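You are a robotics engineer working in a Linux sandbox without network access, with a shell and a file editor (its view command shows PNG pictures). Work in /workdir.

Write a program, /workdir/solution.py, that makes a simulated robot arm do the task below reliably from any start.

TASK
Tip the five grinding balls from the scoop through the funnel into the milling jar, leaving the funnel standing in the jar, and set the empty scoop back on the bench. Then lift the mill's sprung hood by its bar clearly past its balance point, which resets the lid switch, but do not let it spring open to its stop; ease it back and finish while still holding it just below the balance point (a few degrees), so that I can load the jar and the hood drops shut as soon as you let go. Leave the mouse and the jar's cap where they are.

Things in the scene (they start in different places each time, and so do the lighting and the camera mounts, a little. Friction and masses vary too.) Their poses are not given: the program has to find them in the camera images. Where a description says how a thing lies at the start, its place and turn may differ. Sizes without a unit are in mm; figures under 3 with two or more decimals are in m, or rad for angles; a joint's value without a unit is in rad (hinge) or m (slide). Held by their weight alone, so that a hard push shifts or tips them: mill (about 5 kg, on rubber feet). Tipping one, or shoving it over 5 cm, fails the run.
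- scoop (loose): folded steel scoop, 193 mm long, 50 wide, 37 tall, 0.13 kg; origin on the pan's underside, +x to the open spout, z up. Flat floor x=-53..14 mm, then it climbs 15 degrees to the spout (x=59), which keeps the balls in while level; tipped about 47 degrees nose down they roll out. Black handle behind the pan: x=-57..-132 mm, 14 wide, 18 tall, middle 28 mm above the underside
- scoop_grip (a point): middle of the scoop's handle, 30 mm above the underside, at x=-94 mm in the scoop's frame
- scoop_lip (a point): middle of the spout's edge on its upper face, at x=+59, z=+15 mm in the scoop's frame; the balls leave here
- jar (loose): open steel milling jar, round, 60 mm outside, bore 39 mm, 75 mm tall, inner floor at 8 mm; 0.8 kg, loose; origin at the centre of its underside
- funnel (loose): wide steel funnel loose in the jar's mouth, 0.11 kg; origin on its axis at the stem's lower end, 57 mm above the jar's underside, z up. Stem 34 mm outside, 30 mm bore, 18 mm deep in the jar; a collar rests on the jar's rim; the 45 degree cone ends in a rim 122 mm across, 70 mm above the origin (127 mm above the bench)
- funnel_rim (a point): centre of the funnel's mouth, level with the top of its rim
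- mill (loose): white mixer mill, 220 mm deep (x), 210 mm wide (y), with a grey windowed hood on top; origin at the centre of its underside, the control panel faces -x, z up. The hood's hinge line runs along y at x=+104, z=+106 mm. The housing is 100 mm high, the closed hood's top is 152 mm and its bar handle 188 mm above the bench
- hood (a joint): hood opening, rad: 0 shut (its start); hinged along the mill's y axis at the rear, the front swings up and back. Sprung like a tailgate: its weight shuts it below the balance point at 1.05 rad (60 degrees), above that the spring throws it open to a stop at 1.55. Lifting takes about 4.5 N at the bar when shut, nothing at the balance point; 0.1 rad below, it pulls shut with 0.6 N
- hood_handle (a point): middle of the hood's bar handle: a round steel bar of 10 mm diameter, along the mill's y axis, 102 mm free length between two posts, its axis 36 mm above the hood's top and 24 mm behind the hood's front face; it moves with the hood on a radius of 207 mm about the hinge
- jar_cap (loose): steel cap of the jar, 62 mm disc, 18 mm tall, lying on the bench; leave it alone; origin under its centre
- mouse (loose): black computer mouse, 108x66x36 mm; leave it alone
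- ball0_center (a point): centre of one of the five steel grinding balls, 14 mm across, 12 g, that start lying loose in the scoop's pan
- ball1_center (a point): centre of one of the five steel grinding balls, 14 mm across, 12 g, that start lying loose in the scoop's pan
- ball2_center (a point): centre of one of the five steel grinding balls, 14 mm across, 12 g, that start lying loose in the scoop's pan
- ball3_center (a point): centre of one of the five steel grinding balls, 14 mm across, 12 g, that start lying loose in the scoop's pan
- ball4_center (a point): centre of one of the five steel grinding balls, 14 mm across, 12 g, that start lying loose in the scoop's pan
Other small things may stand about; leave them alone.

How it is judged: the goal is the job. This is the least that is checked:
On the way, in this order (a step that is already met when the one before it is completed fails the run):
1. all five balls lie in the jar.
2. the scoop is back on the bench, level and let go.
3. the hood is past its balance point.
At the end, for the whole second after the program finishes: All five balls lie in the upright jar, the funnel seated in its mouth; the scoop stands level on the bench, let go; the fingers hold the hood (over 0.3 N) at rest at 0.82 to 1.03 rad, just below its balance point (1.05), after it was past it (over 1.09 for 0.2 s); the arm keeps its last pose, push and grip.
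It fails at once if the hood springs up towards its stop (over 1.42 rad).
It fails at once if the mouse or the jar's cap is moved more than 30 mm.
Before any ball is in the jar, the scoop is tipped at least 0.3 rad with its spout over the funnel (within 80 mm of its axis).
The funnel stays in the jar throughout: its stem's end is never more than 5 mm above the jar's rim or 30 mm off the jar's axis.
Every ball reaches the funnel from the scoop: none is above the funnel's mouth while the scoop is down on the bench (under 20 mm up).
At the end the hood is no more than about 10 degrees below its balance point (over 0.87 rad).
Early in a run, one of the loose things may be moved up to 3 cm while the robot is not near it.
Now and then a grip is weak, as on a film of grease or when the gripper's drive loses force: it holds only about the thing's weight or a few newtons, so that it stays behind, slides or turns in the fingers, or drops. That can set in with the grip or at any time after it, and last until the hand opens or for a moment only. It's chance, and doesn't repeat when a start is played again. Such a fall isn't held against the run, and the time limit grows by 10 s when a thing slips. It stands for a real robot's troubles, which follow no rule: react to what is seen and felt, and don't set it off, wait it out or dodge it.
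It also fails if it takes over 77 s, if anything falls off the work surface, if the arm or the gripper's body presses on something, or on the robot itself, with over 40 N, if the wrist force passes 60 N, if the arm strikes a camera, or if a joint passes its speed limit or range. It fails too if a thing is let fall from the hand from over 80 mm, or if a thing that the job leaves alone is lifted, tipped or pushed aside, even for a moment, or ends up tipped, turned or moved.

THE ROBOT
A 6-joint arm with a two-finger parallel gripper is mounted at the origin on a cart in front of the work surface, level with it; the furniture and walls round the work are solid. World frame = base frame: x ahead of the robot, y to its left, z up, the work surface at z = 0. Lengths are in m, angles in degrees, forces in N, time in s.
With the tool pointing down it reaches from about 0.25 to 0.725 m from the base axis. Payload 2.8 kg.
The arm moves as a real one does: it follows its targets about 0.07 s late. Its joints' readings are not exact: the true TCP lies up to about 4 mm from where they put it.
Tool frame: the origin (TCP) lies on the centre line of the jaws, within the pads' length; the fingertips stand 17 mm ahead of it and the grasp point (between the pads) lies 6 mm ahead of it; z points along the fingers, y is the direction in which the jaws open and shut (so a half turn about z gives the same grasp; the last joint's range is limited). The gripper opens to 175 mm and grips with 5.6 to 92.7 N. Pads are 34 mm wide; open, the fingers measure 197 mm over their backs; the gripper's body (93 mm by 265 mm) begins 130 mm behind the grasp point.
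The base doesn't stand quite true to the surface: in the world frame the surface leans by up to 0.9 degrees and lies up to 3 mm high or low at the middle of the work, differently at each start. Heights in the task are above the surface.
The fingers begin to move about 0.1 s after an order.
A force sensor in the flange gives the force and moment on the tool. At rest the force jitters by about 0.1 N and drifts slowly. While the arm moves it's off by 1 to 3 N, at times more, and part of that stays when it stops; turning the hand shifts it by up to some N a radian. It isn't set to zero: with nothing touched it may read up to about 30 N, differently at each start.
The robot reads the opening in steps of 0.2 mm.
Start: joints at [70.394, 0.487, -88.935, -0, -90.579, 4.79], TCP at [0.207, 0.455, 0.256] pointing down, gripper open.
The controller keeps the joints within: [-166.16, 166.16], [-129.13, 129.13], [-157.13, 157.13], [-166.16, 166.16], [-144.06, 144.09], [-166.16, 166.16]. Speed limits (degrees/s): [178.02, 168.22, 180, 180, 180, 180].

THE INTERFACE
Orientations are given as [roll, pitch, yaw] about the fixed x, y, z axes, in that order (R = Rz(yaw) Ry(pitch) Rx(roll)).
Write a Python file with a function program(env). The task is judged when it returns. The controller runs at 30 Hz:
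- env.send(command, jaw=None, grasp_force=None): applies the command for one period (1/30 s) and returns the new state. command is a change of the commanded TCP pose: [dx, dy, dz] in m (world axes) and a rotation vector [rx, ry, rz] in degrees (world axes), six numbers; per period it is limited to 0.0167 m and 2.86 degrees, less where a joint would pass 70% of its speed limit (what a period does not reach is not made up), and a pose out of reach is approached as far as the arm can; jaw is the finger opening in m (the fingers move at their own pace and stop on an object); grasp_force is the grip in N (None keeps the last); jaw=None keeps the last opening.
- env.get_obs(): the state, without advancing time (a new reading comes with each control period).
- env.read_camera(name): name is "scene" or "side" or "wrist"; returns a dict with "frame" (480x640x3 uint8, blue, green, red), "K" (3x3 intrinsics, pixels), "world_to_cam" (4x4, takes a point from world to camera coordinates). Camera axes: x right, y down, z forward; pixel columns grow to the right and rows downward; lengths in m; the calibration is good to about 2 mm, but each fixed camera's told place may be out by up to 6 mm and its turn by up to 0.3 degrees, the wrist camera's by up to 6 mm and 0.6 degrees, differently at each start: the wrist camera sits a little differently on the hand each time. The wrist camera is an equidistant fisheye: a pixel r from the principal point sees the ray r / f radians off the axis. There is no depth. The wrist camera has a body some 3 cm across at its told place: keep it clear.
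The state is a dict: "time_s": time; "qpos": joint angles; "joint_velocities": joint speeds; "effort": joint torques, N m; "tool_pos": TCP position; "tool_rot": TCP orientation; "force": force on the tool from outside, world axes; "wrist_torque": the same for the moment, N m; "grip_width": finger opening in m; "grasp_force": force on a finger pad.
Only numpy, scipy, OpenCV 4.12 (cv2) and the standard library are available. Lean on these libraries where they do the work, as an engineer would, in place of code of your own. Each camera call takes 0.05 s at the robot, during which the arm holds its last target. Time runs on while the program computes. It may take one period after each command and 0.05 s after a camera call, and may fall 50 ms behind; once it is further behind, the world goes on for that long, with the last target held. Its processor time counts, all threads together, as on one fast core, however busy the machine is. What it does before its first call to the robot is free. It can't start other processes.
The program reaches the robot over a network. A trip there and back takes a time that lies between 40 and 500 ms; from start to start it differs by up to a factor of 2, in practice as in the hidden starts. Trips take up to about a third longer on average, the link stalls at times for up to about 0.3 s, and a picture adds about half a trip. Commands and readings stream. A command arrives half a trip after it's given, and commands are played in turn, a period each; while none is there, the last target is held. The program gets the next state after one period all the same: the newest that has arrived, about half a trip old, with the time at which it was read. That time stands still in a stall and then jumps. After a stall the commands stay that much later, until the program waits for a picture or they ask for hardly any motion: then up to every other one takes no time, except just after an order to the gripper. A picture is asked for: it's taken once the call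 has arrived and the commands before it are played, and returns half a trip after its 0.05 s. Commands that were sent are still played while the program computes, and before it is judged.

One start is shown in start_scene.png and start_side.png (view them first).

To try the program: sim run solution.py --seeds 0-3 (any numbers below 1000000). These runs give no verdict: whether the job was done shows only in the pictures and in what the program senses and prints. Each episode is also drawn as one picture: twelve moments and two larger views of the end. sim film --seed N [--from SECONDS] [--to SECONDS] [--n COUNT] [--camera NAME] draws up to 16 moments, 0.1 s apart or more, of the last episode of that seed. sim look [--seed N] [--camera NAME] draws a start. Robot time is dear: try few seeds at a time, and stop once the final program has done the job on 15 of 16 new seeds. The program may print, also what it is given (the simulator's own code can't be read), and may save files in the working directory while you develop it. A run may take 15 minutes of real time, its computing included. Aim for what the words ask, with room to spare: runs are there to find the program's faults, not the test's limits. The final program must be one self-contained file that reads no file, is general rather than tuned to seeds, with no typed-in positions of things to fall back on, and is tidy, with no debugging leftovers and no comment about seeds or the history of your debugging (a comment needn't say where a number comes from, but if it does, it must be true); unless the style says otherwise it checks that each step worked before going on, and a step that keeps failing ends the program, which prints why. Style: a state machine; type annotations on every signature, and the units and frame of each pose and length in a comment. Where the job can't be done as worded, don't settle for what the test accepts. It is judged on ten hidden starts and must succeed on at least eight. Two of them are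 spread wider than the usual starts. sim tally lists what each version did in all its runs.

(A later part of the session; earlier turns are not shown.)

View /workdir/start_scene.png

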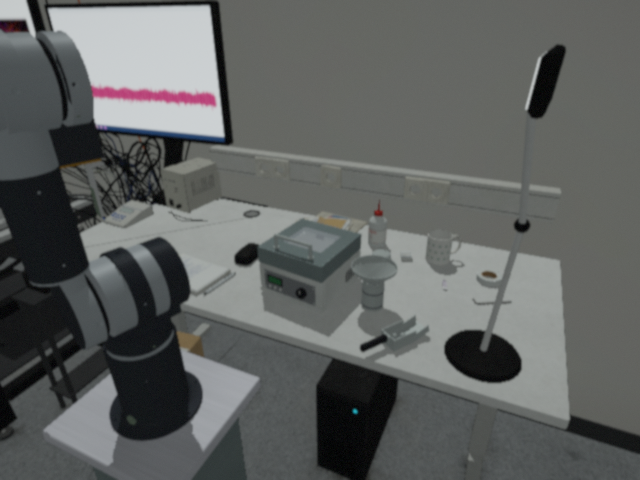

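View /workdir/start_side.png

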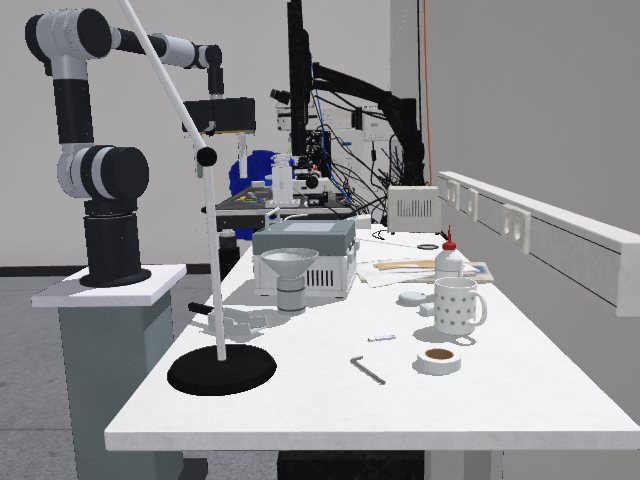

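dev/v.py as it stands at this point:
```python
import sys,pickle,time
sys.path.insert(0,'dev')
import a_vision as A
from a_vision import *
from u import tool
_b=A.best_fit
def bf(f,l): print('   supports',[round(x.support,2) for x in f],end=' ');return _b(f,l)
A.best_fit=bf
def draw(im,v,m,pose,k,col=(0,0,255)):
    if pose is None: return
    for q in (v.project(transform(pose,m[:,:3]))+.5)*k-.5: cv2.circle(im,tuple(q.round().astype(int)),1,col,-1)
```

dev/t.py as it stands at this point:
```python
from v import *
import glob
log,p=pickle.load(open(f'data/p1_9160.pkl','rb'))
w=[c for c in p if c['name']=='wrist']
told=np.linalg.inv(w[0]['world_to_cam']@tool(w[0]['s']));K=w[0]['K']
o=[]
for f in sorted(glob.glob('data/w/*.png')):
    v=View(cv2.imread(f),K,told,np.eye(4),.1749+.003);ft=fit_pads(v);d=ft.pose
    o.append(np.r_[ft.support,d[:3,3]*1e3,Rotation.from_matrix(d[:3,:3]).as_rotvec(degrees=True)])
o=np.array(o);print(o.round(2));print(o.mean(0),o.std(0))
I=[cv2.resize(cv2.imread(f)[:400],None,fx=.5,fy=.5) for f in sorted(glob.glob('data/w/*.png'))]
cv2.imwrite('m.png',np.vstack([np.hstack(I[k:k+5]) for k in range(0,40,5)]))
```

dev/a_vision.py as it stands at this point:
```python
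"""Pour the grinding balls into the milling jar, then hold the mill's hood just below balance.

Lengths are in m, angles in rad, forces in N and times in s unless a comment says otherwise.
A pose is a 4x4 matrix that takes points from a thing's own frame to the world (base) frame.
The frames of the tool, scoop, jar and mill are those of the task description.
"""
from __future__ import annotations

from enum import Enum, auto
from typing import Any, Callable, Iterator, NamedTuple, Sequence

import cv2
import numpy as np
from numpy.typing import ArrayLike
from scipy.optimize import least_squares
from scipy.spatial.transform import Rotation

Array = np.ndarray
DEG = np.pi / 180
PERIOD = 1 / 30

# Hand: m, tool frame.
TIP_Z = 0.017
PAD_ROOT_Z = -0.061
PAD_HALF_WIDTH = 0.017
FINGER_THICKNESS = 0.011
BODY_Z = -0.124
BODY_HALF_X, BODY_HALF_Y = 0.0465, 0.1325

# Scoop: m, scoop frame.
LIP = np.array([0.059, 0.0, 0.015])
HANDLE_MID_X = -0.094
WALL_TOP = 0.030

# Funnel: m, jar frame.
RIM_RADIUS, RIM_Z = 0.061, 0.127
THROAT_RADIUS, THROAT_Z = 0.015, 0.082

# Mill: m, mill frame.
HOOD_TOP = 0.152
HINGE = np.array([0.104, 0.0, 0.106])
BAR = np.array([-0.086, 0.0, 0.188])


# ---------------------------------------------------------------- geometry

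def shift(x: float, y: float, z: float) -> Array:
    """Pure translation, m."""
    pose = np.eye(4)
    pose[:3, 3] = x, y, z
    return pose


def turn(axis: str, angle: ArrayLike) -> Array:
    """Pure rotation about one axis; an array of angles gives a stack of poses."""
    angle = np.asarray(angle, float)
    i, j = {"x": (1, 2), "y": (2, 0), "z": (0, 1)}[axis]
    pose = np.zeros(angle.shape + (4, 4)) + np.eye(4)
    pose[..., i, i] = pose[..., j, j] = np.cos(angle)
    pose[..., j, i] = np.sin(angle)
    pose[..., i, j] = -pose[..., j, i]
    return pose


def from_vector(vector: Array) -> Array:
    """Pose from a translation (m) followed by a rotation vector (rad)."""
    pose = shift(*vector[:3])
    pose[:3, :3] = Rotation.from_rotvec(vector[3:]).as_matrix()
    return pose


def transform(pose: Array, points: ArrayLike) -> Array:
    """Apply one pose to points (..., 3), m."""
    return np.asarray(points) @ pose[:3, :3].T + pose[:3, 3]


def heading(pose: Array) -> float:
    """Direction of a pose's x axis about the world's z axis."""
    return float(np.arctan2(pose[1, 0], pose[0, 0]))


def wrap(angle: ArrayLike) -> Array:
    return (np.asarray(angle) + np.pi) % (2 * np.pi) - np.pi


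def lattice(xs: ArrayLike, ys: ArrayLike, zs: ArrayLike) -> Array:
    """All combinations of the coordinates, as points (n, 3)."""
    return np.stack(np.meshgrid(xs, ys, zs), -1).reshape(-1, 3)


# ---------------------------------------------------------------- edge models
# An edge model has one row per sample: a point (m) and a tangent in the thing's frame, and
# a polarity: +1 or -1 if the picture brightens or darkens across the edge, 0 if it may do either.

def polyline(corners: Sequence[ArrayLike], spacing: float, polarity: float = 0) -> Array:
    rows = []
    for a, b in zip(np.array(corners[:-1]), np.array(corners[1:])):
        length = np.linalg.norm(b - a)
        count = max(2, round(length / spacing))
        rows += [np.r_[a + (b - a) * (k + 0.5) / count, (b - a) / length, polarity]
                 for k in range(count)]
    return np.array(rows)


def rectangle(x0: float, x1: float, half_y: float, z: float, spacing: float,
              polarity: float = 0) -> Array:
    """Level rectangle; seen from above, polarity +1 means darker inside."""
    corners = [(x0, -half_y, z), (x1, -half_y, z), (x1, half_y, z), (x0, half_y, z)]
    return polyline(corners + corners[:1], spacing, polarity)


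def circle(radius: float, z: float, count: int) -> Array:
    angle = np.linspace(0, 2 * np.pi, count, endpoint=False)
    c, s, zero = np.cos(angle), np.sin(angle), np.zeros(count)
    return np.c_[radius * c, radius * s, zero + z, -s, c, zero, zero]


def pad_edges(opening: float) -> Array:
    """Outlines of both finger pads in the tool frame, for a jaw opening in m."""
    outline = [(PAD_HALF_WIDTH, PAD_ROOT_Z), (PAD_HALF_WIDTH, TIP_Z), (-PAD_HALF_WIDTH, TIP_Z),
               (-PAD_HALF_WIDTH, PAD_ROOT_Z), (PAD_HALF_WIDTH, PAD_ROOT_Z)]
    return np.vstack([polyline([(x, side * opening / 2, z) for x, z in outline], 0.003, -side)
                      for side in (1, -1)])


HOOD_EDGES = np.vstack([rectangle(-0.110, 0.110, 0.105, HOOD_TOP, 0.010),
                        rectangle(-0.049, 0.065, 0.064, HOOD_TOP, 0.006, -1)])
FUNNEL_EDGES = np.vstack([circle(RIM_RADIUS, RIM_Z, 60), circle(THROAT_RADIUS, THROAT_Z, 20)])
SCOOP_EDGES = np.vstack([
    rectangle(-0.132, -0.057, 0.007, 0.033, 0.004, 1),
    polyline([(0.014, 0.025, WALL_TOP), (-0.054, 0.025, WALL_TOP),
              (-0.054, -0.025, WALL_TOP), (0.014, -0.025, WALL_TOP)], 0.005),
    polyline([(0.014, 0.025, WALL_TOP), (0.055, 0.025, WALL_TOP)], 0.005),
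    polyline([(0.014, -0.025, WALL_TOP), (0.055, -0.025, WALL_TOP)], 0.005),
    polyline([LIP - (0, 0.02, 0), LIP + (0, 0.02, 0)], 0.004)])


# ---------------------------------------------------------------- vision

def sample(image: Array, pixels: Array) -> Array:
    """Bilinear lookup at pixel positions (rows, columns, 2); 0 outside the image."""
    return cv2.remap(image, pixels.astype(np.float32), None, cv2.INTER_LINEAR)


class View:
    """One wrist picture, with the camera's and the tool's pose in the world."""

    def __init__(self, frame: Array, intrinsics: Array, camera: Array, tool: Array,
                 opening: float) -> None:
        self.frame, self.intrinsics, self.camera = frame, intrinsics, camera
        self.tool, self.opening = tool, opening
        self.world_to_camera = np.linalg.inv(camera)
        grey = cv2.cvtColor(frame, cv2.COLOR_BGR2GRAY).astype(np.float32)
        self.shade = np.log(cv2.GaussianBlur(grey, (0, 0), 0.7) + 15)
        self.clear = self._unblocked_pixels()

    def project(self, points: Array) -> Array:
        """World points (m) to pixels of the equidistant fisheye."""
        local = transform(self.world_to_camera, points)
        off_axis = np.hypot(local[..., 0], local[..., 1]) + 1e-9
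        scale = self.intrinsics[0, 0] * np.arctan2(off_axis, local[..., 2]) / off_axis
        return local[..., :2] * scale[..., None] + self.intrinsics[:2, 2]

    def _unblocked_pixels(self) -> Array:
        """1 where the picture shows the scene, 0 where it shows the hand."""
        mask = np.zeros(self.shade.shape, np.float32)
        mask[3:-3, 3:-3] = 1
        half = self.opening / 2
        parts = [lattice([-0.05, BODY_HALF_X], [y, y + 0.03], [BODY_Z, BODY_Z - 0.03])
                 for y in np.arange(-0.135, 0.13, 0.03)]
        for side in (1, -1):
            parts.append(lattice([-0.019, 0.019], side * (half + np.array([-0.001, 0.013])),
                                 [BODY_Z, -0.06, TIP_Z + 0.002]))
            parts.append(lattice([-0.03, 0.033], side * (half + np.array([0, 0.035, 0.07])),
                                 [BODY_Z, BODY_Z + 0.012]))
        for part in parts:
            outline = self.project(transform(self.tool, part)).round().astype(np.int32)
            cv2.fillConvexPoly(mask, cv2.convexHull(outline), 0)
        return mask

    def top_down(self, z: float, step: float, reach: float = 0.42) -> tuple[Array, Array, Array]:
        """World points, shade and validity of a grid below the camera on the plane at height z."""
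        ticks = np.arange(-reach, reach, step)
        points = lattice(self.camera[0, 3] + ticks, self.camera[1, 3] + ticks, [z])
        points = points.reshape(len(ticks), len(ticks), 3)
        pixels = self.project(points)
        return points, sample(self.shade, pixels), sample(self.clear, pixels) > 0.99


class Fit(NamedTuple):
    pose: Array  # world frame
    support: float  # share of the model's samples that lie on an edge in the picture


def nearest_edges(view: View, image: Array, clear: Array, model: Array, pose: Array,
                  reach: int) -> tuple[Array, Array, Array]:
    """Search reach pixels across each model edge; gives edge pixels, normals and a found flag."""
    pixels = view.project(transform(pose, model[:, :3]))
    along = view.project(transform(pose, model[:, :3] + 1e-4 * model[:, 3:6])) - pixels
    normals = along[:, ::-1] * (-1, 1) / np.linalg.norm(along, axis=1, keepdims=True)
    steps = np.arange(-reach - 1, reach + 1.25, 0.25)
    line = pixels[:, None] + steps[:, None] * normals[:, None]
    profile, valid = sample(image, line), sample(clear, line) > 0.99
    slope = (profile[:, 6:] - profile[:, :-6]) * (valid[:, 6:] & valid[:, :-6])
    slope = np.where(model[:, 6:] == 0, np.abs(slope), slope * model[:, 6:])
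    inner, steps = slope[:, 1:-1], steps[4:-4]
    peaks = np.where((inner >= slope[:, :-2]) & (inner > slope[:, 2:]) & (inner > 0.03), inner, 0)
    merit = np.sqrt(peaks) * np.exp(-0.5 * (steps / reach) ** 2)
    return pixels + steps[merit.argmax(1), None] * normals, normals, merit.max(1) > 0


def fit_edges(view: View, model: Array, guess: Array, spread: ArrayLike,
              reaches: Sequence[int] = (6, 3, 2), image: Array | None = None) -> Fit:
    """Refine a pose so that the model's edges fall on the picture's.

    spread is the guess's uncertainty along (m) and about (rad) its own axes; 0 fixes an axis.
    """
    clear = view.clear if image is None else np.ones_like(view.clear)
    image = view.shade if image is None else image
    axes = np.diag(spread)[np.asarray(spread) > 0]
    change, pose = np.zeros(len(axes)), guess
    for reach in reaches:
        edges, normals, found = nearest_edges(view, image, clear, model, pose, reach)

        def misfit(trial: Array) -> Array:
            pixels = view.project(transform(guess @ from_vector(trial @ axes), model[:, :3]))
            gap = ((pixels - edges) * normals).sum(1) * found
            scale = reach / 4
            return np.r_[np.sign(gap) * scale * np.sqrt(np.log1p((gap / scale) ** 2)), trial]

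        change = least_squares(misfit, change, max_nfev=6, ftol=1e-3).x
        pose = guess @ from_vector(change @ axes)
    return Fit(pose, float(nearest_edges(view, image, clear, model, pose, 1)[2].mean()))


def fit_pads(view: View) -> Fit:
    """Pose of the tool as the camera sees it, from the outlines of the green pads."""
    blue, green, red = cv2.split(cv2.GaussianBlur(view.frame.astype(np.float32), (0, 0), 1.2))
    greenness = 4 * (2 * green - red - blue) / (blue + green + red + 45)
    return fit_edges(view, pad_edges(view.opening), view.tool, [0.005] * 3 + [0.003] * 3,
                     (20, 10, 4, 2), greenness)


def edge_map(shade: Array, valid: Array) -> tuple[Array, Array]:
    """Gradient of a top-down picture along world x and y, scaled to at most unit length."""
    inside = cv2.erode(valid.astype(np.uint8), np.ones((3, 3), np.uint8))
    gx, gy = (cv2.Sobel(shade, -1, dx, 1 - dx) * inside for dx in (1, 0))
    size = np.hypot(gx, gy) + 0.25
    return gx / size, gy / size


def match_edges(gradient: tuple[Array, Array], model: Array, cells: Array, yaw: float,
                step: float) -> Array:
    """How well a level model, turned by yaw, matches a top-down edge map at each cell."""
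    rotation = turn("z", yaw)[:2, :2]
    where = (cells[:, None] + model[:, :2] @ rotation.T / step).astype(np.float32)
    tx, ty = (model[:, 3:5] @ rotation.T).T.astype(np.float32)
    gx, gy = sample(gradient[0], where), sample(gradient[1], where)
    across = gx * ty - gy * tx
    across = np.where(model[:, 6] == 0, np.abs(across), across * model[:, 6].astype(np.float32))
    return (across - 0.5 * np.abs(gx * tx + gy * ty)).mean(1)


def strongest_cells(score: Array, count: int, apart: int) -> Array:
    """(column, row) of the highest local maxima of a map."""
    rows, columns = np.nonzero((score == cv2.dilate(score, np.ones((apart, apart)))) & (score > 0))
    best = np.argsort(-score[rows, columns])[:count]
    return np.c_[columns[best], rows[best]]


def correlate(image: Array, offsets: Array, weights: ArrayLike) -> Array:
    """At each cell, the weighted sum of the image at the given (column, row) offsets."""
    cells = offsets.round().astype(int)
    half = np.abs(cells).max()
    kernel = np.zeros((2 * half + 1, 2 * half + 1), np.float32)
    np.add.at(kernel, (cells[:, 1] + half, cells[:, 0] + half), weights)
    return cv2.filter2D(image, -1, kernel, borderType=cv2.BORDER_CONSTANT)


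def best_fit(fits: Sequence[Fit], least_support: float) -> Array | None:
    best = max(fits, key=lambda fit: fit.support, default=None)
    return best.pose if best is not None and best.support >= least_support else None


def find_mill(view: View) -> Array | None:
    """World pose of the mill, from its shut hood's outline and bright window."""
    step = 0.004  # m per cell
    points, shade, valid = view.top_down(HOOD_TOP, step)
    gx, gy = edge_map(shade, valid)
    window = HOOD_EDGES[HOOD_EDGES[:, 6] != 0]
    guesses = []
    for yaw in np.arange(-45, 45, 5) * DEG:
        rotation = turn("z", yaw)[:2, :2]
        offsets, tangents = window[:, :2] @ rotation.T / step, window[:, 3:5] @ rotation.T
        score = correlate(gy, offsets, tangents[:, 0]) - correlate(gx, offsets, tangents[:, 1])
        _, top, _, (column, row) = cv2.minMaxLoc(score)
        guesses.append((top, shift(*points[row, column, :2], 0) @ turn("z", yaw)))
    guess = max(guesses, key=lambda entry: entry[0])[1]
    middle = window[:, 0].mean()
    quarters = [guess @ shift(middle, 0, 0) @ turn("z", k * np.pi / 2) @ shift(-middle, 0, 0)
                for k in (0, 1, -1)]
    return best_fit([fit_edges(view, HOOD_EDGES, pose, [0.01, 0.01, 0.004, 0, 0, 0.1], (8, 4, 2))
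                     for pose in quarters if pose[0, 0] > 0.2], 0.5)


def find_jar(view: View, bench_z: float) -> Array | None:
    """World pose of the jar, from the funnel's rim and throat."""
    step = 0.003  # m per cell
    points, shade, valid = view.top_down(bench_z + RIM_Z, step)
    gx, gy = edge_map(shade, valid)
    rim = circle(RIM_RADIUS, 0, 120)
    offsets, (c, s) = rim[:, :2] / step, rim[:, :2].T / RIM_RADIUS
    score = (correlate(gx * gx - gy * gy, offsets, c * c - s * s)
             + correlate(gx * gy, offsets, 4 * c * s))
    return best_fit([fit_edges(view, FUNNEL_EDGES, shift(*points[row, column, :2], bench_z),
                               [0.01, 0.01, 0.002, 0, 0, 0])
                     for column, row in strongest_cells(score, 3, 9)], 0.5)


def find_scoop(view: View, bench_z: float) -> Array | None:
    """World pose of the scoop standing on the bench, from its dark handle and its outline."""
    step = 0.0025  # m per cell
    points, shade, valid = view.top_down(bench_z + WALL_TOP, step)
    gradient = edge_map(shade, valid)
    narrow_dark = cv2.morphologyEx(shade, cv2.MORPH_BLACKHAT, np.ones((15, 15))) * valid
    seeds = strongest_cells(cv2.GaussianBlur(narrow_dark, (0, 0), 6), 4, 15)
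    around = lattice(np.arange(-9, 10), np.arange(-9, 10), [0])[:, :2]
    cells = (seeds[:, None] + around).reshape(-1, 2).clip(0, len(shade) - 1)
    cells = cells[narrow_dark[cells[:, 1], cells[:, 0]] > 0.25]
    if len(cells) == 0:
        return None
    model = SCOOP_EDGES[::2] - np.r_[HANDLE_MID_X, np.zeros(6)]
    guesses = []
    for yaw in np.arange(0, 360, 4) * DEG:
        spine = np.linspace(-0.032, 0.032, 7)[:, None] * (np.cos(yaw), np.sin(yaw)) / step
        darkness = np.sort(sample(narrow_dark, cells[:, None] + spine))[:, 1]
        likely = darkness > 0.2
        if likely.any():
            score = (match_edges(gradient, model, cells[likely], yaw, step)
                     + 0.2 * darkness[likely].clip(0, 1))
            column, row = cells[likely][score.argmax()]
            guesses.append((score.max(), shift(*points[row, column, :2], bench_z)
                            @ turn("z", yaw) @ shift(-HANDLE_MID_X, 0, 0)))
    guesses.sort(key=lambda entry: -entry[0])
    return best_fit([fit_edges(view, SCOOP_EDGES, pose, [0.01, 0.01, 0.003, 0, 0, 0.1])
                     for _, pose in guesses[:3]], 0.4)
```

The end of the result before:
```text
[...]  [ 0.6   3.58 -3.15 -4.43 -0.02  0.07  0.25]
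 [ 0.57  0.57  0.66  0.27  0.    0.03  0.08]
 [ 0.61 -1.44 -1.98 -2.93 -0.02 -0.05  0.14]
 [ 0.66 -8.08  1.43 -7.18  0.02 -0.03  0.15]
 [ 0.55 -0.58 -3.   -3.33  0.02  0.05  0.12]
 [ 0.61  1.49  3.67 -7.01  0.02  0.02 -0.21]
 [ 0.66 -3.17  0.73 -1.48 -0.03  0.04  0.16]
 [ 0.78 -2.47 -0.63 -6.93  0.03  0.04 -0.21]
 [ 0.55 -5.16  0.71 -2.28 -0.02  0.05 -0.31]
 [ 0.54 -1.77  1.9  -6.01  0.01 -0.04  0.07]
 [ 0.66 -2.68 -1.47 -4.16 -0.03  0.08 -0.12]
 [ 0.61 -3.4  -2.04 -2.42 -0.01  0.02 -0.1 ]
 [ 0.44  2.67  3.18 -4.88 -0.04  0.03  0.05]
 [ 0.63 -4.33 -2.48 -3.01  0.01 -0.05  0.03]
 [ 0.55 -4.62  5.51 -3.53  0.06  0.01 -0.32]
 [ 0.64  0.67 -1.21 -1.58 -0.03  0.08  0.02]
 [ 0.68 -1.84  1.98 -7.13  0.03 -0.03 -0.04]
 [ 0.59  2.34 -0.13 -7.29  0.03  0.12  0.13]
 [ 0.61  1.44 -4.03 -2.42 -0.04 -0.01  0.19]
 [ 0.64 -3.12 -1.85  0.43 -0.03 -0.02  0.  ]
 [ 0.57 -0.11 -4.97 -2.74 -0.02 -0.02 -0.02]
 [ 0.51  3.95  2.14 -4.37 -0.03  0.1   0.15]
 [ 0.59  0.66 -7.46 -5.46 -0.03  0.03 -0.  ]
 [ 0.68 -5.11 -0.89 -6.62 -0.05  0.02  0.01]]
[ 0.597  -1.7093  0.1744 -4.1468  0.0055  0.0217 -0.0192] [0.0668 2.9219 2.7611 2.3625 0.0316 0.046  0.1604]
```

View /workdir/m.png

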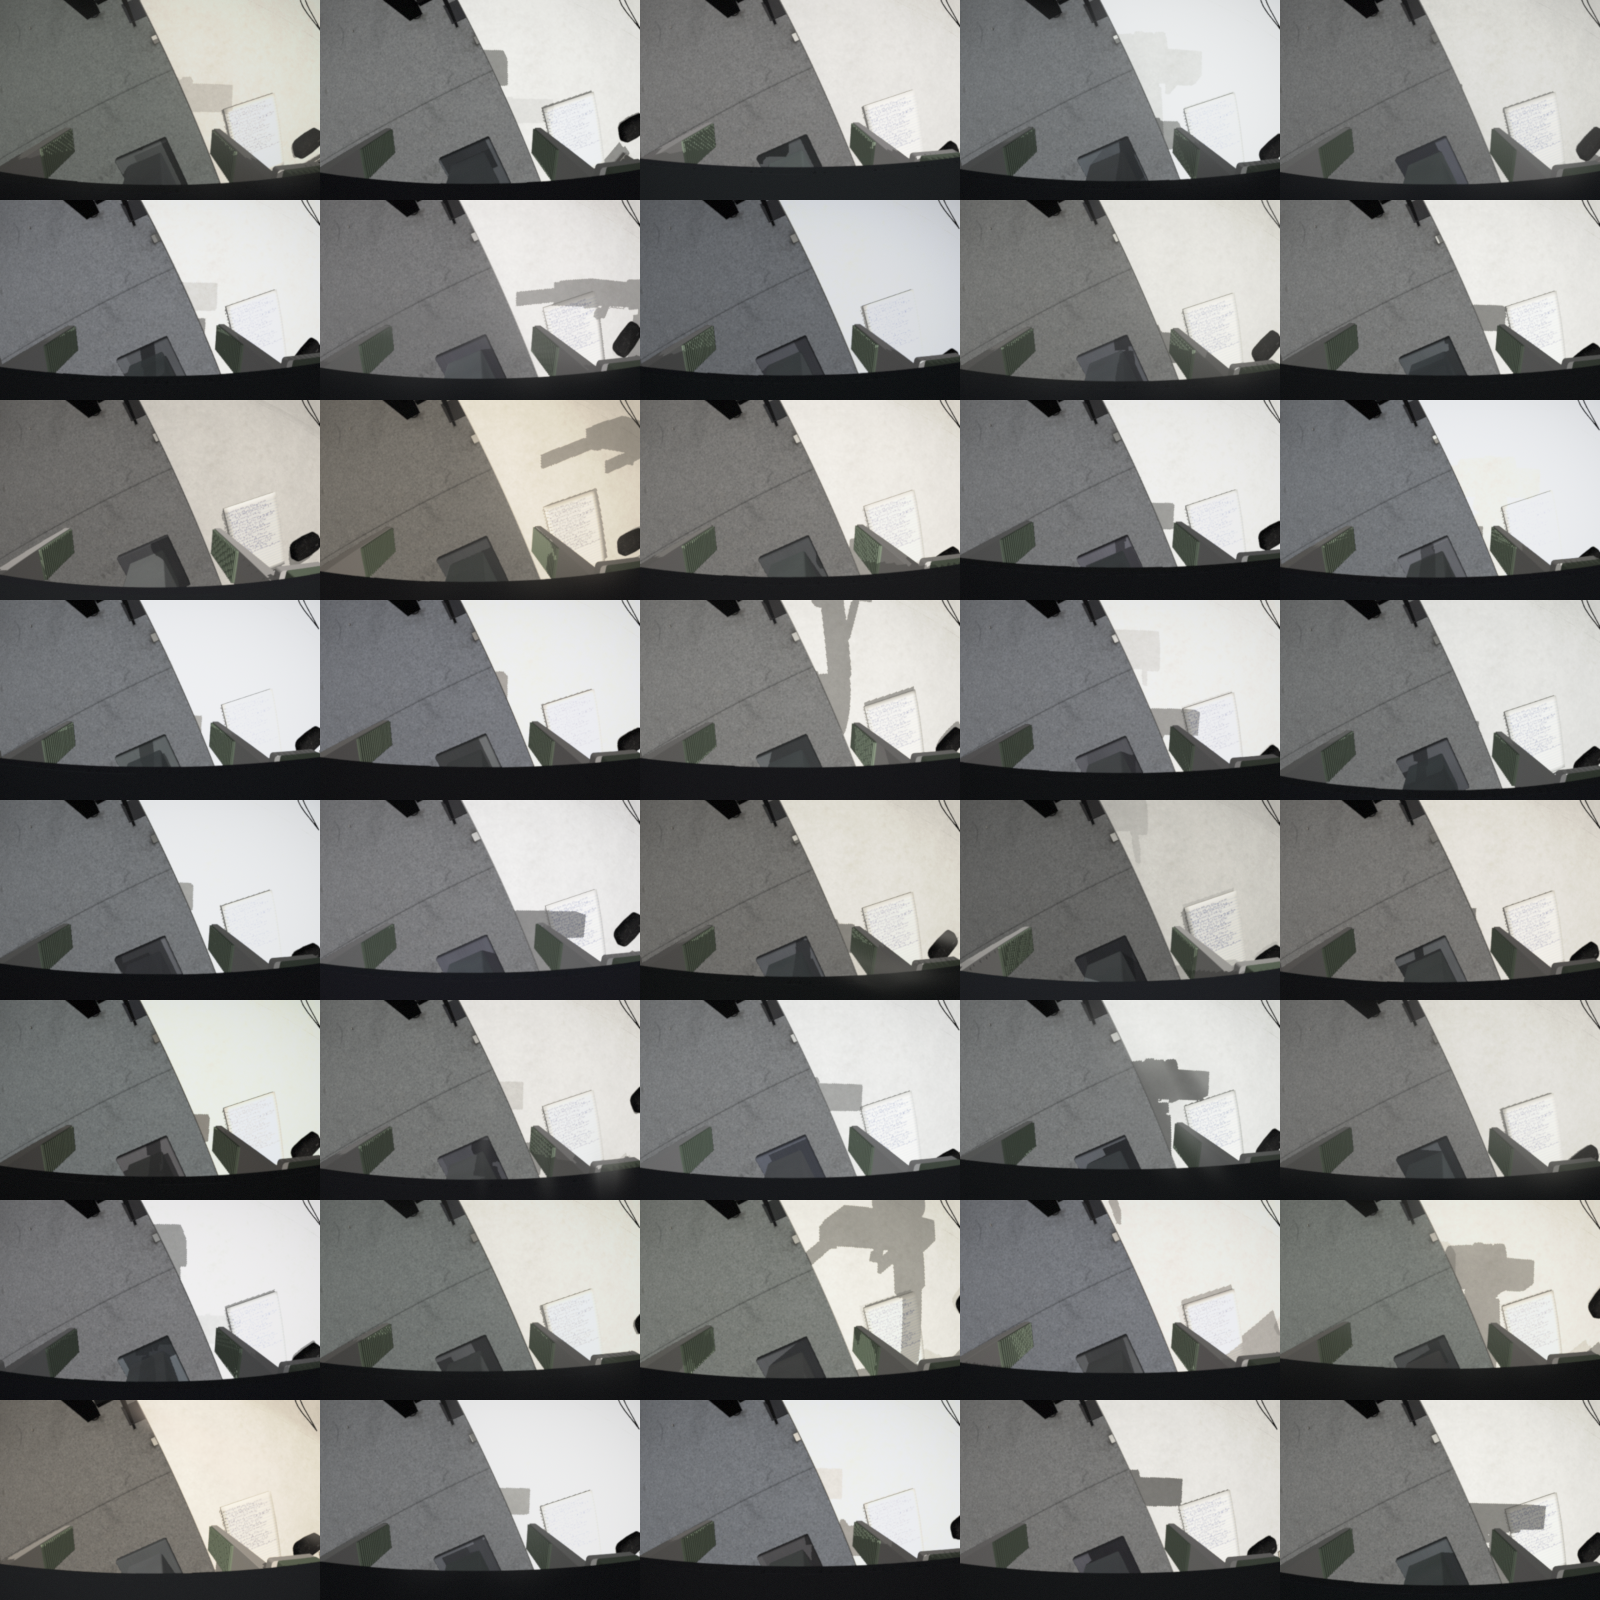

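```bash
cd /workdir; cat > dev/t.py <<'E'
from v import *
import glob
log,p=pickle.load(open(f'data/p1_9160.pkl','rb'))
w=[c for c in p if c['name']=='wrist']
told=np.linalg.inv(w[0]['world_to_cam']@tool(w[0]['s']));K=w[0]['K']
g=np.array([.0153,-.0187,.013,-.065,.0015,.0015,.0153,-.0187])
def model(g,op):
    o=[(g[6],g[5],g[3]),(g[0],g[4],g[2]),(g[1],g[4],g[2]),(g[7],g[5],g[3]),(g[6],g[5],g[3])]
    r=[]
    for s in (1,-1):
        c=[(x,s*(op/2+y),z) for x,y,z in o]
        for a,b,n in zip(c[:-1],c[1:],(24,12,24,12)): r.append(polyline([a,b],np.linalg.norm(np.subtract(a,b))/n,-s))
    return np.vstack(r)
V=[View(cv2.imread(f),K,told,np.eye(4),.1749) for f in sorted(glob.glob('data/w/*.png'))]
def gr(view):
    blue, green, red = cv2.split(cv2.GaussianBlur(view.frame.astype(np.float32), (0, 0), 1.2))
    return 4 * (2 * green - red - blue) / (blue + green + red + 45)
G=[gr(v) for v in V]
A.pad_edges=lambda op:model(g,op)
for it in range(3):
    F=[fit_pads(v) for v in V];X=np.array([np.r_[f.pose[:3,3],Rotation.from_matrix(f.pose[:3,:3]).as_rotvec()] for f in F])
    print(np.mean([f.support for f in F]),min([f.support for f in F]),X.mean(0)*1e3,X.std(0)*1e3)
    E=[nearest_edges(v,i,np.ones_like(i),model(g,.1749),f.pose,3) for v,i,f in zip(V,G,F)]
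    X-=X.mean(0)
    def res(h):
        m=model(h,.1749)
        return np.r_[np.concatenate([((v.project(transform(from_vector(x),m[:,:3]))-e[0])*e[1]).sum(1)*e[2] for v,x,e in zip(V,X,E)]),(h[4:6]-.0015)*1e5]
    g=least_squares(res,g,loss='soft_l1',f_scale=.5,x_scale=1e-3).x;print(g*1e3)
E
OMP_NUM_THREADS=1 python3 dev/t.py
```

```text
0.5803819444444445 0.4305555555555556 [-0.0013  0.1172 -0.2321  0.1713  0.3285 -0.6335] [2.9269 2.7503 2.3502 0.5807 0.7347 2.9666]
[ 15.1176 -17.333   17.1881 -65.1813   1.4977   1.5636  15.1676 -17.8826]
0.9131944444444444 0.7083333333333334 [-0.0189  0.0028  0.137   1.0513 -0.1923  0.0472] [2.9678 2.8056 2.3923 1.8705 1.1072 3.432 ]
[ 15.0619 -17.3978  17.6638 -65.2047   1.4884   1.5539  15.1667 -17.6847]
0.915798611111111 0.7013888888888888 [ 0.0014 -0.0109  0.0263  1.4183  0.086   0.0094] [2.9691 2.8097 2.3899 2.0618 1.0993 3.5202]
[ 15.0579 -17.375   17.6511 -65.2573   1.4738   1.5357  15.1858 -17.642 ]
```

```bash
cd /workdir; python3 - <<'E'
s=open('dev/a_vision.py').read()
s=s.replace('''PAD_ROOT_Z = -0.061
PAD_HALF_WIDTH = 0.017
''','''PAD_HALF_WIDTH = 0.017
''')
a=s.index('    outline = [(PAD_HALF_WIDTH');b=s.index('HOOD_EDGES =')
s=s[:a]+'''    front, back, tip, root = 0.0151, -0.0175, 0.0175, -0.0652  # m, x and z of the green face
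    half = opening / 2 + 0.0015  # m, the outline lies at the foot of the pad's ribs
    outline = [(front, root), (front, tip), (back, tip), (back, root), (front, root)]
    return np.vstack([polyline([(x, side * half, z) for x, z in outline], 0.003, -side)
                      for side in (1, -1)])


'''+s[b:]
s=s.replace("lattice([-0.05, BODY_HALF_X], [y, y + 0.03], [BODY_Z, BODY_Z - 0.03])","lattice([-0.05, 0.023], [y, y + 0.03], [BODY_Z])")
s=s.replace("lattice([-0.03, 0.033], side","lattice([-0.03, 0.026], side")
s=s.replace('''             + correlate(gx * gy, offsets, 4 * c * s))
''','''             + correlate(gx * gy, offsets, 4 * c * s))
    score *= cv2.blur(shade, (25, 25)) > np.percentile(shade[valid], 80) - 1.0
''')
open('dev/a_vision.py','w').write(s)
E
cat > dev/b_motion.py <<'E'

# ---------------------------------------------------------------- kinematics and paths

# Arm links, m.
SHOULDER_Z, SHOULDER_OFFSET, UPPER_ARM, FOREARM = 0.289, 0.0087, 0.3514, 0.4953
WRIST_OFFSET, WRIST_TO_TCP = 0.0504, 0.3899
JOINT_RANGE = np.array([166, 129, 157, 166, 144, 166]) * DEG
JOINT_SPEED = 100 * DEG  # rad/s, below the speed at which the controller trims a command
DOWN = turn("x", np.pi)  # tool pointing down, its x along the parent frame's x


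def joint_angles(tools: Array) -> tuple[Array, Array]:
    """Elbow-up joint angles (n, 6) for world tool poses, and each one's margin in rad.

    The margin is the least distance to a joint limit, a stretched elbow or a straight wrist.
    """
    wrist = tools[:, :3, 3] - WRIST_TO_TCP * tools[:, :3, 2]
    forearm_end = wrist
    for _ in range(4):  # the wrist's sideways offset depends on the answer
        x, y, z = (forearm_end - (0, 0, SHOULDER_Z)).T
        out = np.hypot(x, y)
        q1 = np.arctan2(y, x) - np.arctan2(SHOULDER_OFFSET, out)
        cosine = (out ** 2 + z ** 2 - UPPER_ARM ** 2 - FOREARM ** 2) / (2 * UPPER_ARM * FOREARM)
        bend = np.arccos(cosine.clip(-1, 1))
        q2 = np.arctan2(out, z) - np.arctan2(FOREARM * np.sin(bend),
                                             UPPER_ARM + FOREARM * np.cos(bend))
        forearm = turn("z", q1) @ turn("y", q2 + bend)
        rest = forearm.transpose(0, 2, 1) @ tools
        q4 = np.arctan2(rest[:, 1, 2], rest[:, 0, 2])
        forearm_end = wrist + WRIST_OFFSET * (forearm @ turn("z", q4))[:, :3, 1]
    flex = np.arccos(rest[:, 2, 2].clip(-1, 1))
    joints = np.c_[q1, q2, -bend, q4, -flex, np.arctan2(-rest[:, 2, 1], rest[:, 2, 0])]
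    margins = np.c_[JOINT_RANGE - np.abs(joints), bend - 20 * DEG, flex - 20 * DEG]
    return joints, margins.min(1)


def to_coordinates(tools: Array) -> Array:
    """World tool poses to rows of position (m) and roll, pitch, yaw from pointing down (rad).

    Yaw is wrapped where the last joint's range ends, so that interpolation never crosses the gap.
    """
    angles = Rotation.from_matrix((tools @ DOWN)[:, :3, :3]).as_euler("xyz")
    joints = joint_angles(tools)[0]
    wound = joints[:, 0] - joints[:, 5]
    angles[:, 2] = wound + wrap(angles[:, 2] - wound)
    return np.c_[tools[:, :3, 3], angles]


def to_poses(coordinates: Array) -> Array:
    roll, pitch, yaw = coordinates[:, 3:].T
    tools = turn("z", yaw) @ turn("y", pitch) @ turn("x", roll) @ DOWN
    tools[:, :3, 3] = coordinates[:, :3]
    return tools


def trajectory(waypoints: Sequence[Array], speed: float, turn_rate: float,
               interval: float = PERIOD) -> Array:
    """Tool coordinates every interval s along world waypoints, within m/s, rad/s and joint rates."""
    corners = to_coordinates(np.array(waypoints))
    index = np.arange(len(corners))
    fine = make_interp_spline(index, corners, k=1)(np.linspace(0, index[-1], 8 * index[-1] + 1))
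    steps = np.diff(fine, axis=0)
    joint_steps = wrap(np.diff(joint_angles(to_poses(fine))[0], axis=0))
    durations = np.max([np.linalg.norm(steps[:, :3], axis=1) / speed,
                        np.linalg.norm(steps[:, 3:], axis=1) / turn_rate,
                        np.abs(joint_steps).max(1) / JOINT_SPEED], axis=0)
    times = np.r_[0, np.cumsum(durations + 1e-6)]
    count = int(np.ceil(times[-1] / interval)) + 1
    return make_interp_spline(times, fine, k=1)(np.linspace(0, times[-1], count))


# ---------------------------------------------------------------- robot

class StepFailed(Exception):
    """A step did not work; the message says why."""


class Robot:
    """Smooth tool motion, gripper, force readings and calibrated wrist pictures."""

    def __init__(self, env: Any) -> None:
        self.env = env
        self.state = env.get_obs()
        self.target = self.tool()  # commanded tool pose, world frame
        self.told_mount = self.mount = np.eye(4)  # camera pose in the tool frame

    def tool(self) -> Array:
        """Measured tool pose, world frame."""
        pose = shift(*self.state["tool_pos"])
        pose[:3, :3] = Rotation.from_euler("xyz", self.state["tool_rot"], degrees=True).as_matrix()
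        return pose

    @property
    def opening(self) -> float:
        """Measured jaw opening, m."""
        return self.state["grip_width"]

    def step(self, target: Array) -> None:
        """Command a world tool pose for one period."""
        rotation = Rotation.from_matrix(target[:3, :3] @ self.target[:3, :3].T)
        self.state = self.env.send(np.r_[target[:3, 3] - self.target[:3, 3],
                                         rotation.as_rotvec(degrees=True)])
        self.target = target

    def rest(self, seconds: float) -> Array:
        """Hold still; gives the mean force (world axes) over the last three periods."""
        forces = []
        for _ in range(round(seconds / PERIOD)):
            self.step(self.target)
            forces.append(self.state["force"])
        return np.mean(forces[-3:], axis=0)

    def path(self, waypoints: Sequence[Array], speed: float, turn_rate: float) -> Array:
        """World tool poses, one per period, with eased ends and rounded corners."""
        coordinates = trajectory([self.target, *waypoints], speed, turn_rate)
        padded = np.pad(coordinates, ((6, 6), (0, 0)), mode="edge")
        return to_poses(gaussian_filter1d(padded, 3.5, axis=0, mode="nearest", radius=6))

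    def move(self, *waypoints: Array, speed: float = 0.3, turn_rate: float = 78 * DEG,
             until: Callable[[], bool] | None = None) -> bool:
        """Move through world tool poses; stops and gives True as soon as until() holds."""
        for target in self.path(waypoints, speed, turn_rate):
            self.step(target)
            if until is not None and until():
                return True
        return False

    def order_jaws(self, opening: float, force: float) -> None:
        self.state = self.env.send(np.zeros(6), jaw=opening, grasp_force=force)

    def set_jaws(self, opening: float, force: float) -> None:
        """Order a jaw opening (m) and wait until the fingers have stopped."""
        self.order_jaws(opening, force)
        start = self.opening
        for _ in range(20):
            before, read_at = self.opening, self.state["time_s"]
            self.rest(0.1)
            still = self.state["time_s"] > read_at + 0.05 and abs(self.opening - before) < 0.0005
            if still and (abs(before - start) > 0.002 or abs(before - opening) < 0.002):
                return

    def look(self) -> View:
        self.rest(0.2)
        shot = self.env.read_camera("wrist")
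        self.state = self.env.get_obs()
        tool = np.linalg.inv(self.told_mount @ shot["world_to_cam"])
        return View(shot["frame"], shot["K"], tool @ self.mount, tool, self.opening)

    def calibrate_camera(self) -> None:
        """With the arm at rest and the jaws open, correct the camera's mount from the pads."""
        shot = self.env.read_camera("wrist")
        self.state = self.env.get_obs()
        camera, tool = np.linalg.inv(shot["world_to_cam"]), self.tool()
        pads = fit_pads(View(shot["frame"], shot["K"], camera, tool, self.opening))
        if pads.support < 0.45:
            raise StepFailed("the finger pads are not seen in the wrist picture")
        self.told_mount = np.linalg.inv(tool) @ camera
        self.mount = np.linalg.inv(pads.pose) @ camera

E
sed -i 's/^from scipy.optimize/from scipy.interpolate import make_interp_spline\nfrom scipy.ndimage import gaussian_filter1d\nfrom scipy.optimize/' dev/a_vision.py
cat > dev/rec.py <<'E'

import pickle as _pk, traceback as _tb
class _Rec:
    def __init__(s,env): s.e=env;s.log=[env.get_obs()];s.pics=[]
    def send(s,*a,**k):
        r=s.e.send(*a,**k);s.log.append(r);return r
    def get_obs(s): return s.e.get_obs()
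    def read_camera(s,n):
        c=s.e.read_camera(n);d=dict(c);d['name']=n;d['s']=s.e.get_obs();s.pics.append(d);return c
_program=program
def program(env):
    np.set_printoptions(precision=4,suppress=True,linewidth=160)
    r=_Rec(env);tag='%d'%int(abs(r.log[0]['force'][0])*1000);print('tag',tag)
    try: _program(r)
    except Exception: print(_tb.format_exc())
    finally: _pk.dump((r.log,r.pics),open('data/r_%s.pkl'%tag,'wb'))
E
cat > dev/p2.py <<'E'
def program(env):
    r=Robot(env);r.calibrate_camera()
    def cam(x,y,z,yaw=0,tilt=0): return shift(x,y,z)@turn('z',yaw)@turn('y',-tilt)@DOWN@shift(*-r.mount[:3,3])
    r.move(shift(.33,.2,.33)@turn('z',.4)@DOWN,cam(.47,-.12,.60),speed=.42)
    mill=find_mill(r.look());print(mill[:3,3],heading(mill)/DEG)
    r.move(cam(.47,-.34,.58));v=r.look();z=mill[2,3]
    jar=find_jar(v,z);sc=find_scoop(v,z);print(jar[:3,3],sc[:3,3],heading(sc)/DEG)
    flip=0 if abs(wrap(heading(sc)-.3))<2 else np.pi
    G=shift(-.022,0,.027)@turn('z',flip)@DOWN
    c=transform(sc,[-.035,0,0]);r.move(cam(c[0],c[1],.46,heading(sc)+flip));sc=find_scoop(r.look(),z);print(sc[:3,3],heading(sc)/DEG)
    r.order_jaws(.075,20);r.move(shift(0,0,.2)@sc@G);r.rest(.5);r.move(shift(0,0,.08)@sc@G);r.look()
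    f0=r.rest(.2)
    if r.move(sc@G,speed=.06,until=lambda:r.state['force'][2]-f0[2]>8): print('hit');return
    r.look();f0=r.rest(.2);t0=r.state['wrist_torque'];r.set_jaws(0,30);print(r.opening,r.state['grasp_force'],r.state['force']-f0);r.look()
    r.move(shift(0,0,.02)@r.target,speed=.06);print(r.rest(.4)-f0,(r.state['wrist_torque']-t0)@sc[:3,:3]);r.look()
    def P(t): return jar@turn('z',75*DEG)@shift(-.022,0,np.interp(t,[0,35],[.153,.131]))@turn('y',t*DEG)@shift(*-LIP)@G
    r.move(shift(0,0,.2)@sc@G,shift(0,0,.06)@P(0),P(0),speed=.2);r.look();env.read_camera('side')
    r.move(P(10),P(20),turn_rate=.5)
    for k,T in enumerate(r.path([P(t) for t in range(25,66,5)],.1,8*DEG)):
        r.step(T)
        if k%12==0: env.read_camera('wrist');env.read_camera('side')
    r.rest(.5);r.move(P(45),P(30),P(15),P(0));r.look()
    r.move(cam(*jar[:2,3],.47,heading(r.target))@shift(-.04,-.025,0));r.look()
E
cat dev/a_vision.py dev/b_motion.py dev/p2.py dev/rec.py > dev/run.py; sim run dev/run.py --seeds 3
```

```text
seed 3: stopped at 6.08 s: the arm or the gripper's body pressed on something with over 40 N (gripper body/arm wrist3 on desk_lamp_c3) (6.08 s, 0.28 s of it while the program computed)
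  peaks (forces smoothed over 0.04 s; joint_speed as a share of its limit): {'wrist_N': 49.7, 'joint_speed': 0.36}
  printed:
    tag 8321
    [ 0.5153 -0.0199 -0.0058] 27.36981358317912
    [ 0.5617 -0.3178 -0.0099] [ 0.4176 -0.4128 -0.0057] 165.22335641171648
    [ 0.35   -0.8015 -0.0064] 178.7484053859229
seed 3 drawn, picture: /workdir/pics/film_4_3.png
1 run
```

```bash
cd /workdir; cat >> dev/v.py <<'E'
def views(tag):
    log,p=pickle.load(open(f'data/{tag}.pkl','rb'))
    w=[c for c in p if c['name']=='wrist'];T=tool(w[0]['s']);cam=np.linalg.inv(w[0]['world_to_cam'])
    told=np.linalg.inv(T)@cam;mount=np.linalg.inv(fit_pads(View(w[0]['frame'],w[0]['K'],cam,T,w[0]['s']['grip_width'])).pose)@cam
    o=[]
    for c in w:
        T=np.linalg.inv(told@c['world_to_cam']);o.append(View(c['frame'],c['K'],T@mount,T,c['s']['grip_width']));o[-1].t=c['s']['time_s']
    return o
def grid(I,n,f='m.png'):
    I=list(I)+[I[0]*0]*(-len(I)%n);cv2.imwrite(f,np.vstack([np.hstack(I[k:k+n]) for k in range(0,len(I),n)]))
E
cp data/r_8321.pkl data/p2_8321.pkl
cat > dev/t.py <<'E'
from v import *
ims=[]
for v in views('p2_8321')[1:]:
        im=v.frame.copy();im[v.clear==0,0]=90;im=cv2.resize(im,None,fx=1.5,fy=1.5)
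        for fn,m in ((find_mill,HOOD_EDGES),(lambda v:find_jar(v,-.005),FUNNEL_EDGES),(lambda v:find_scoop(v,-.005),SCOOP_EDGES)):
            t=time.process_time();P=fn(v);print(round(time.process_time()-t,2),None if P is None else (P[:3,3],heading(P)/DEG));draw(im,v,m,P,1.5)
        ims.append(im[:570])
grid(ims,2)
E
OMP_NUM_THREADS=1 python3 dev/t.py
```

View /workdir/m.png

```text
   supports [0.92, 0.45] 0.08 (array([ 0.5153, -0.0199, -0.0058]), 27.36981358317912)
   supports [0.81, 0.21, 0.34] 0.03 (array([ 0.5652, -0.3182, -0.0094]), 0.0)
   supports [0.67, 0.65, 0.54] 0.06 (array([ 0.4193, -0.4132, -0.0064]), 166.11792234983767)
   supports [0.77, 0.37] 0.08 (array([ 0.5129, -0.0207, -0.0043]), 27.462439171663544)
   supports [0.7, 0.2, 0.25] 0.03 (array([ 0.5617, -0.3177, -0.0095]), 0.0)
   supports [0.8, 0.8, 0.8] 0.06 (array([ 0.4178, -0.4128, -0.0049]), 165.18235328143246)
   supports [0.21] 0.07 None
   supports [0.8, 0.2, 0.17] 0.03 (array([ 0.5627, -0.3178, -0.0092]), 0.0)
   supports [0.46, 0.43, 0.45] 0.07 (array([ 0.3496, -0.8001, -0.0048]), 178.70655459800932)
```

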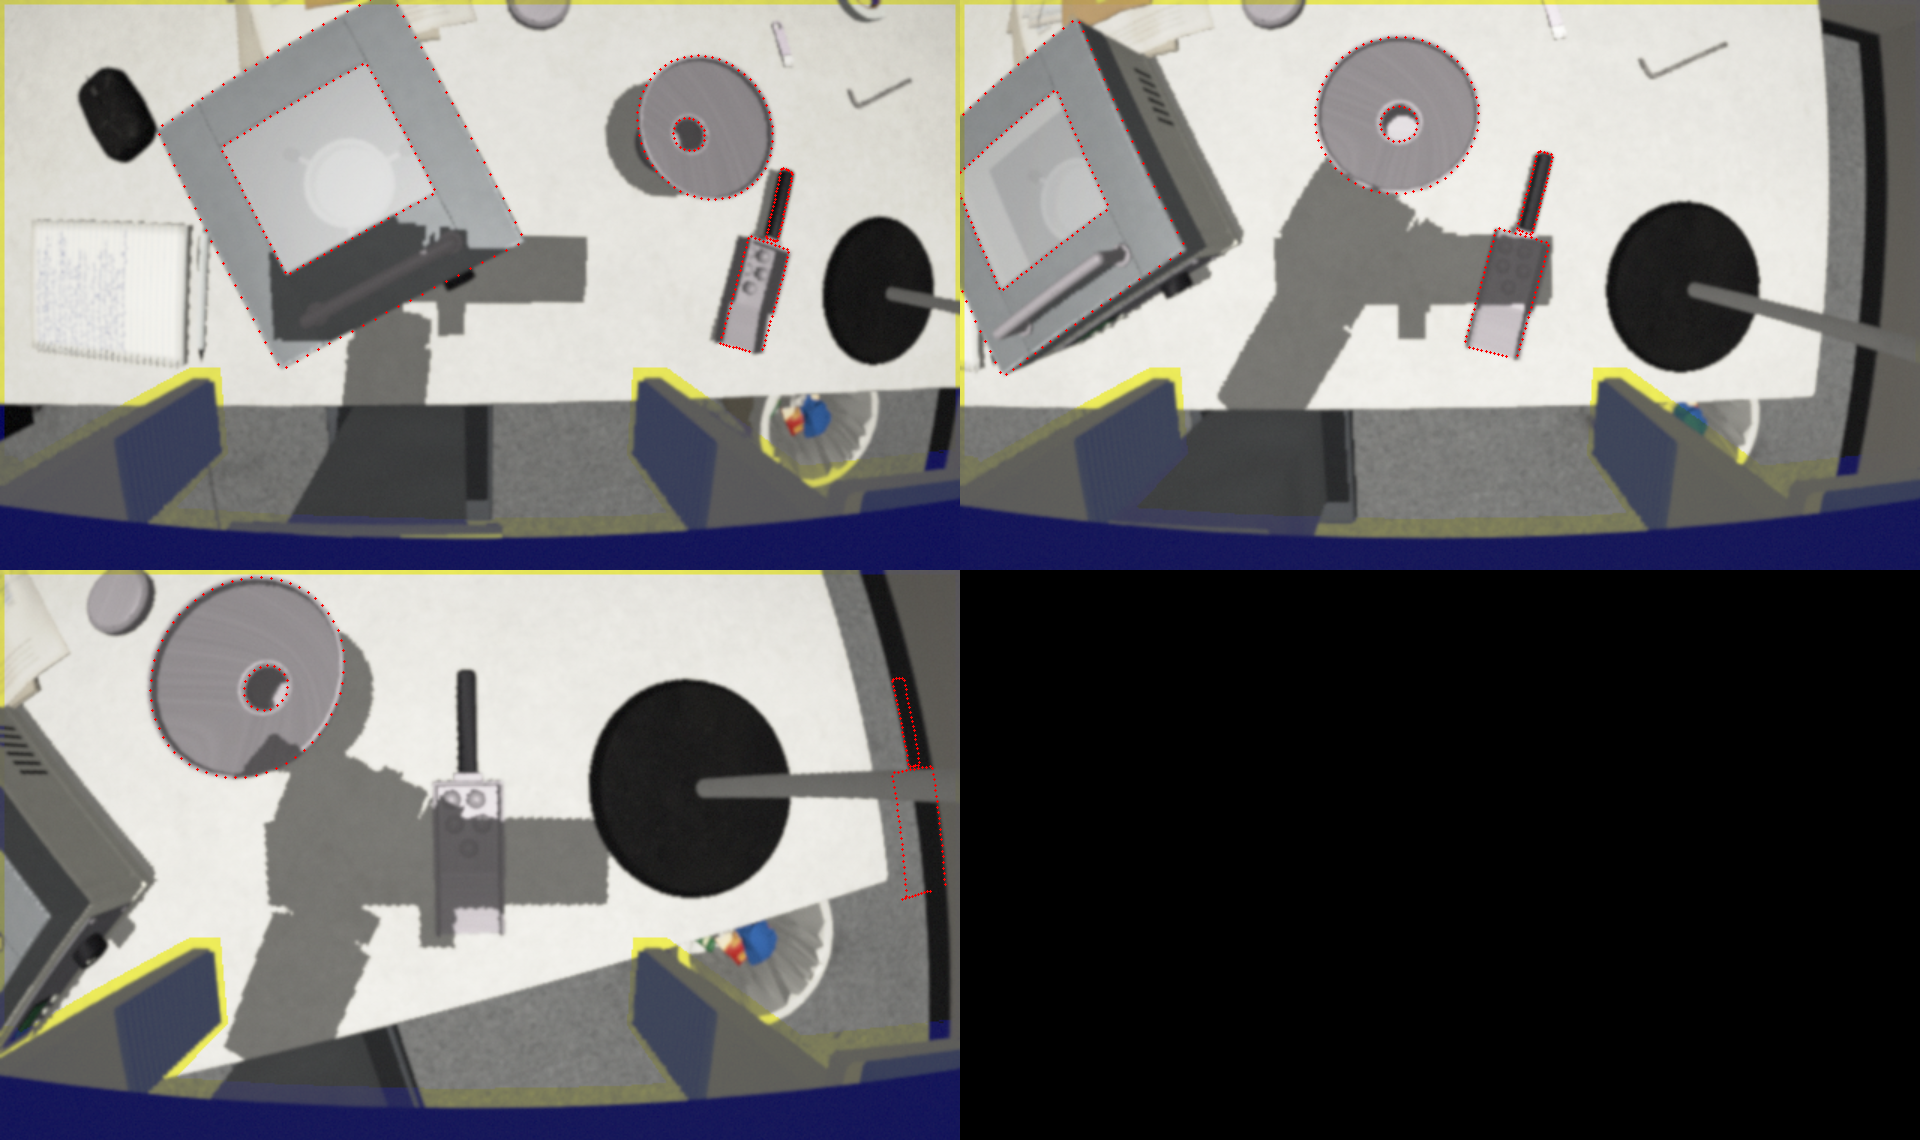

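```bash
cd /workdir; python3 - <<'E'
s=open('dev/a_vision.py').read()
s=s.replace('''    def top_down(self, z: float, step: float, reach: float = 0.42) -> tuple[Array, Array, Array]:
        """World points, shade and validity of a grid below the camera on the plane at height z."""
        ticks = np.arange(-reach, reach, step)
        points = lattice(self.camera[0, 3] + ticks, self.camera[1, 3] + ticks, [z])
        points = points.reshape(len(ticks), len(ticks), 3)
''','''    def top_down(self, centre: Array, reach: float, step: float) -> tuple[Array, Array, Array]:
        """World points, shade and validity of a level grid round a world point; all in m."""
        ticks = np.arange(-reach, reach + step / 2, step)
        points = (centre + lattice(ticks, ticks, [0])).reshape(len(ticks), len(ticks), 3)
''')
s=s.replace("def find_mill(view: View)","def find_mill(view: View, near: Array, reach: float)").replace("view.top_down(HOOD_TOP, step)","view.top_down(near + (0, 0, HOOD_TOP), reach + 0.1, step)").replace("shift(*points[row, column, :2], 0)","shift(*points[row, column, :2], near[2])")
s=s.replace("view: View, bench_z: float","view: View, near: Array, reach: float").replace("view.top_down(bench_z + RIM_Z, step)","view.top_down(near + (0, 0, RIM_Z), reach + 0.07, step)").replace("view.top_down(bench_z + WALL_TOP, step)","view.top_down(near + (0, 0, WALL_TOP), reach + 0.15, step)").replace("bench_z","near[2]")
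s=s.replace('''    seeds = strongest_cells(cv2.GaussianBlur(narrow_dark, (0, 0), 6), 4, 15)''','''    narrow_dark *= np.hypot(points[..., 0], points[..., 1]) < 0.8
    seeds = strongest_cells(cv2.GaussianBlur(narrow_dark, (0, 0), 6), 10, 15)''')
s=s.replace("guesses[:3]], 0.4)","guesses[:4]], 0.5)").replace("np.vstack([circle(RIM_RADIUS, RIM_Z, 60)","np.vstack([circle(0.0602, RIM_Z, 60)")
open('dev/a_vision.py','w').write(s)
s=open('dev/p2.py').read()
s=s.replace("find_mill(r.look())","find_mill(r.look(),np.array([.5,-.12,0]),.25)").replace("(v,z)","(v,np.array([.5,-.34,z]),.25)").replace("find_scoop(r.look(),z)","find_scoop(r.look(),sc[:3,3],.04)")
open('dev/p2.py','w').write(s)
E
cat dev/a_vision.py dev/b_motion.py dev/p2.py dev/rec.py > dev/run.py; sim run dev/run.py --seeds 3
```

```text
seed 3: ran (32.62 s, 0.31 s of it while the program computed)
  peaks (forces smoothed over 0.04 s; joint_speed as a share of its limit): {'wrist_N': 3.79, 'joint_speed': 0.45}
  printed:
    tag 8321
    [ 0.5153 -0.0198 -0.0059] 27.345455622650547
    [ 0.5623 -0.318  -0.0095] [ 0.4176 -0.4128 -0.0055] 165.2064999005083
    [ 0.4167 -0.4151 -0.0069] 166.37631473028182
    0.049878 29.952477514743805 [ 0.1093 -0.1133  1.0904]
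    [-0.1322  0.1279 -2.6602] [-0.0073 -0.0059 -0.0072]
seed 3 drawn, picture: /workdir/pics/film_5_3.png
1 run
```

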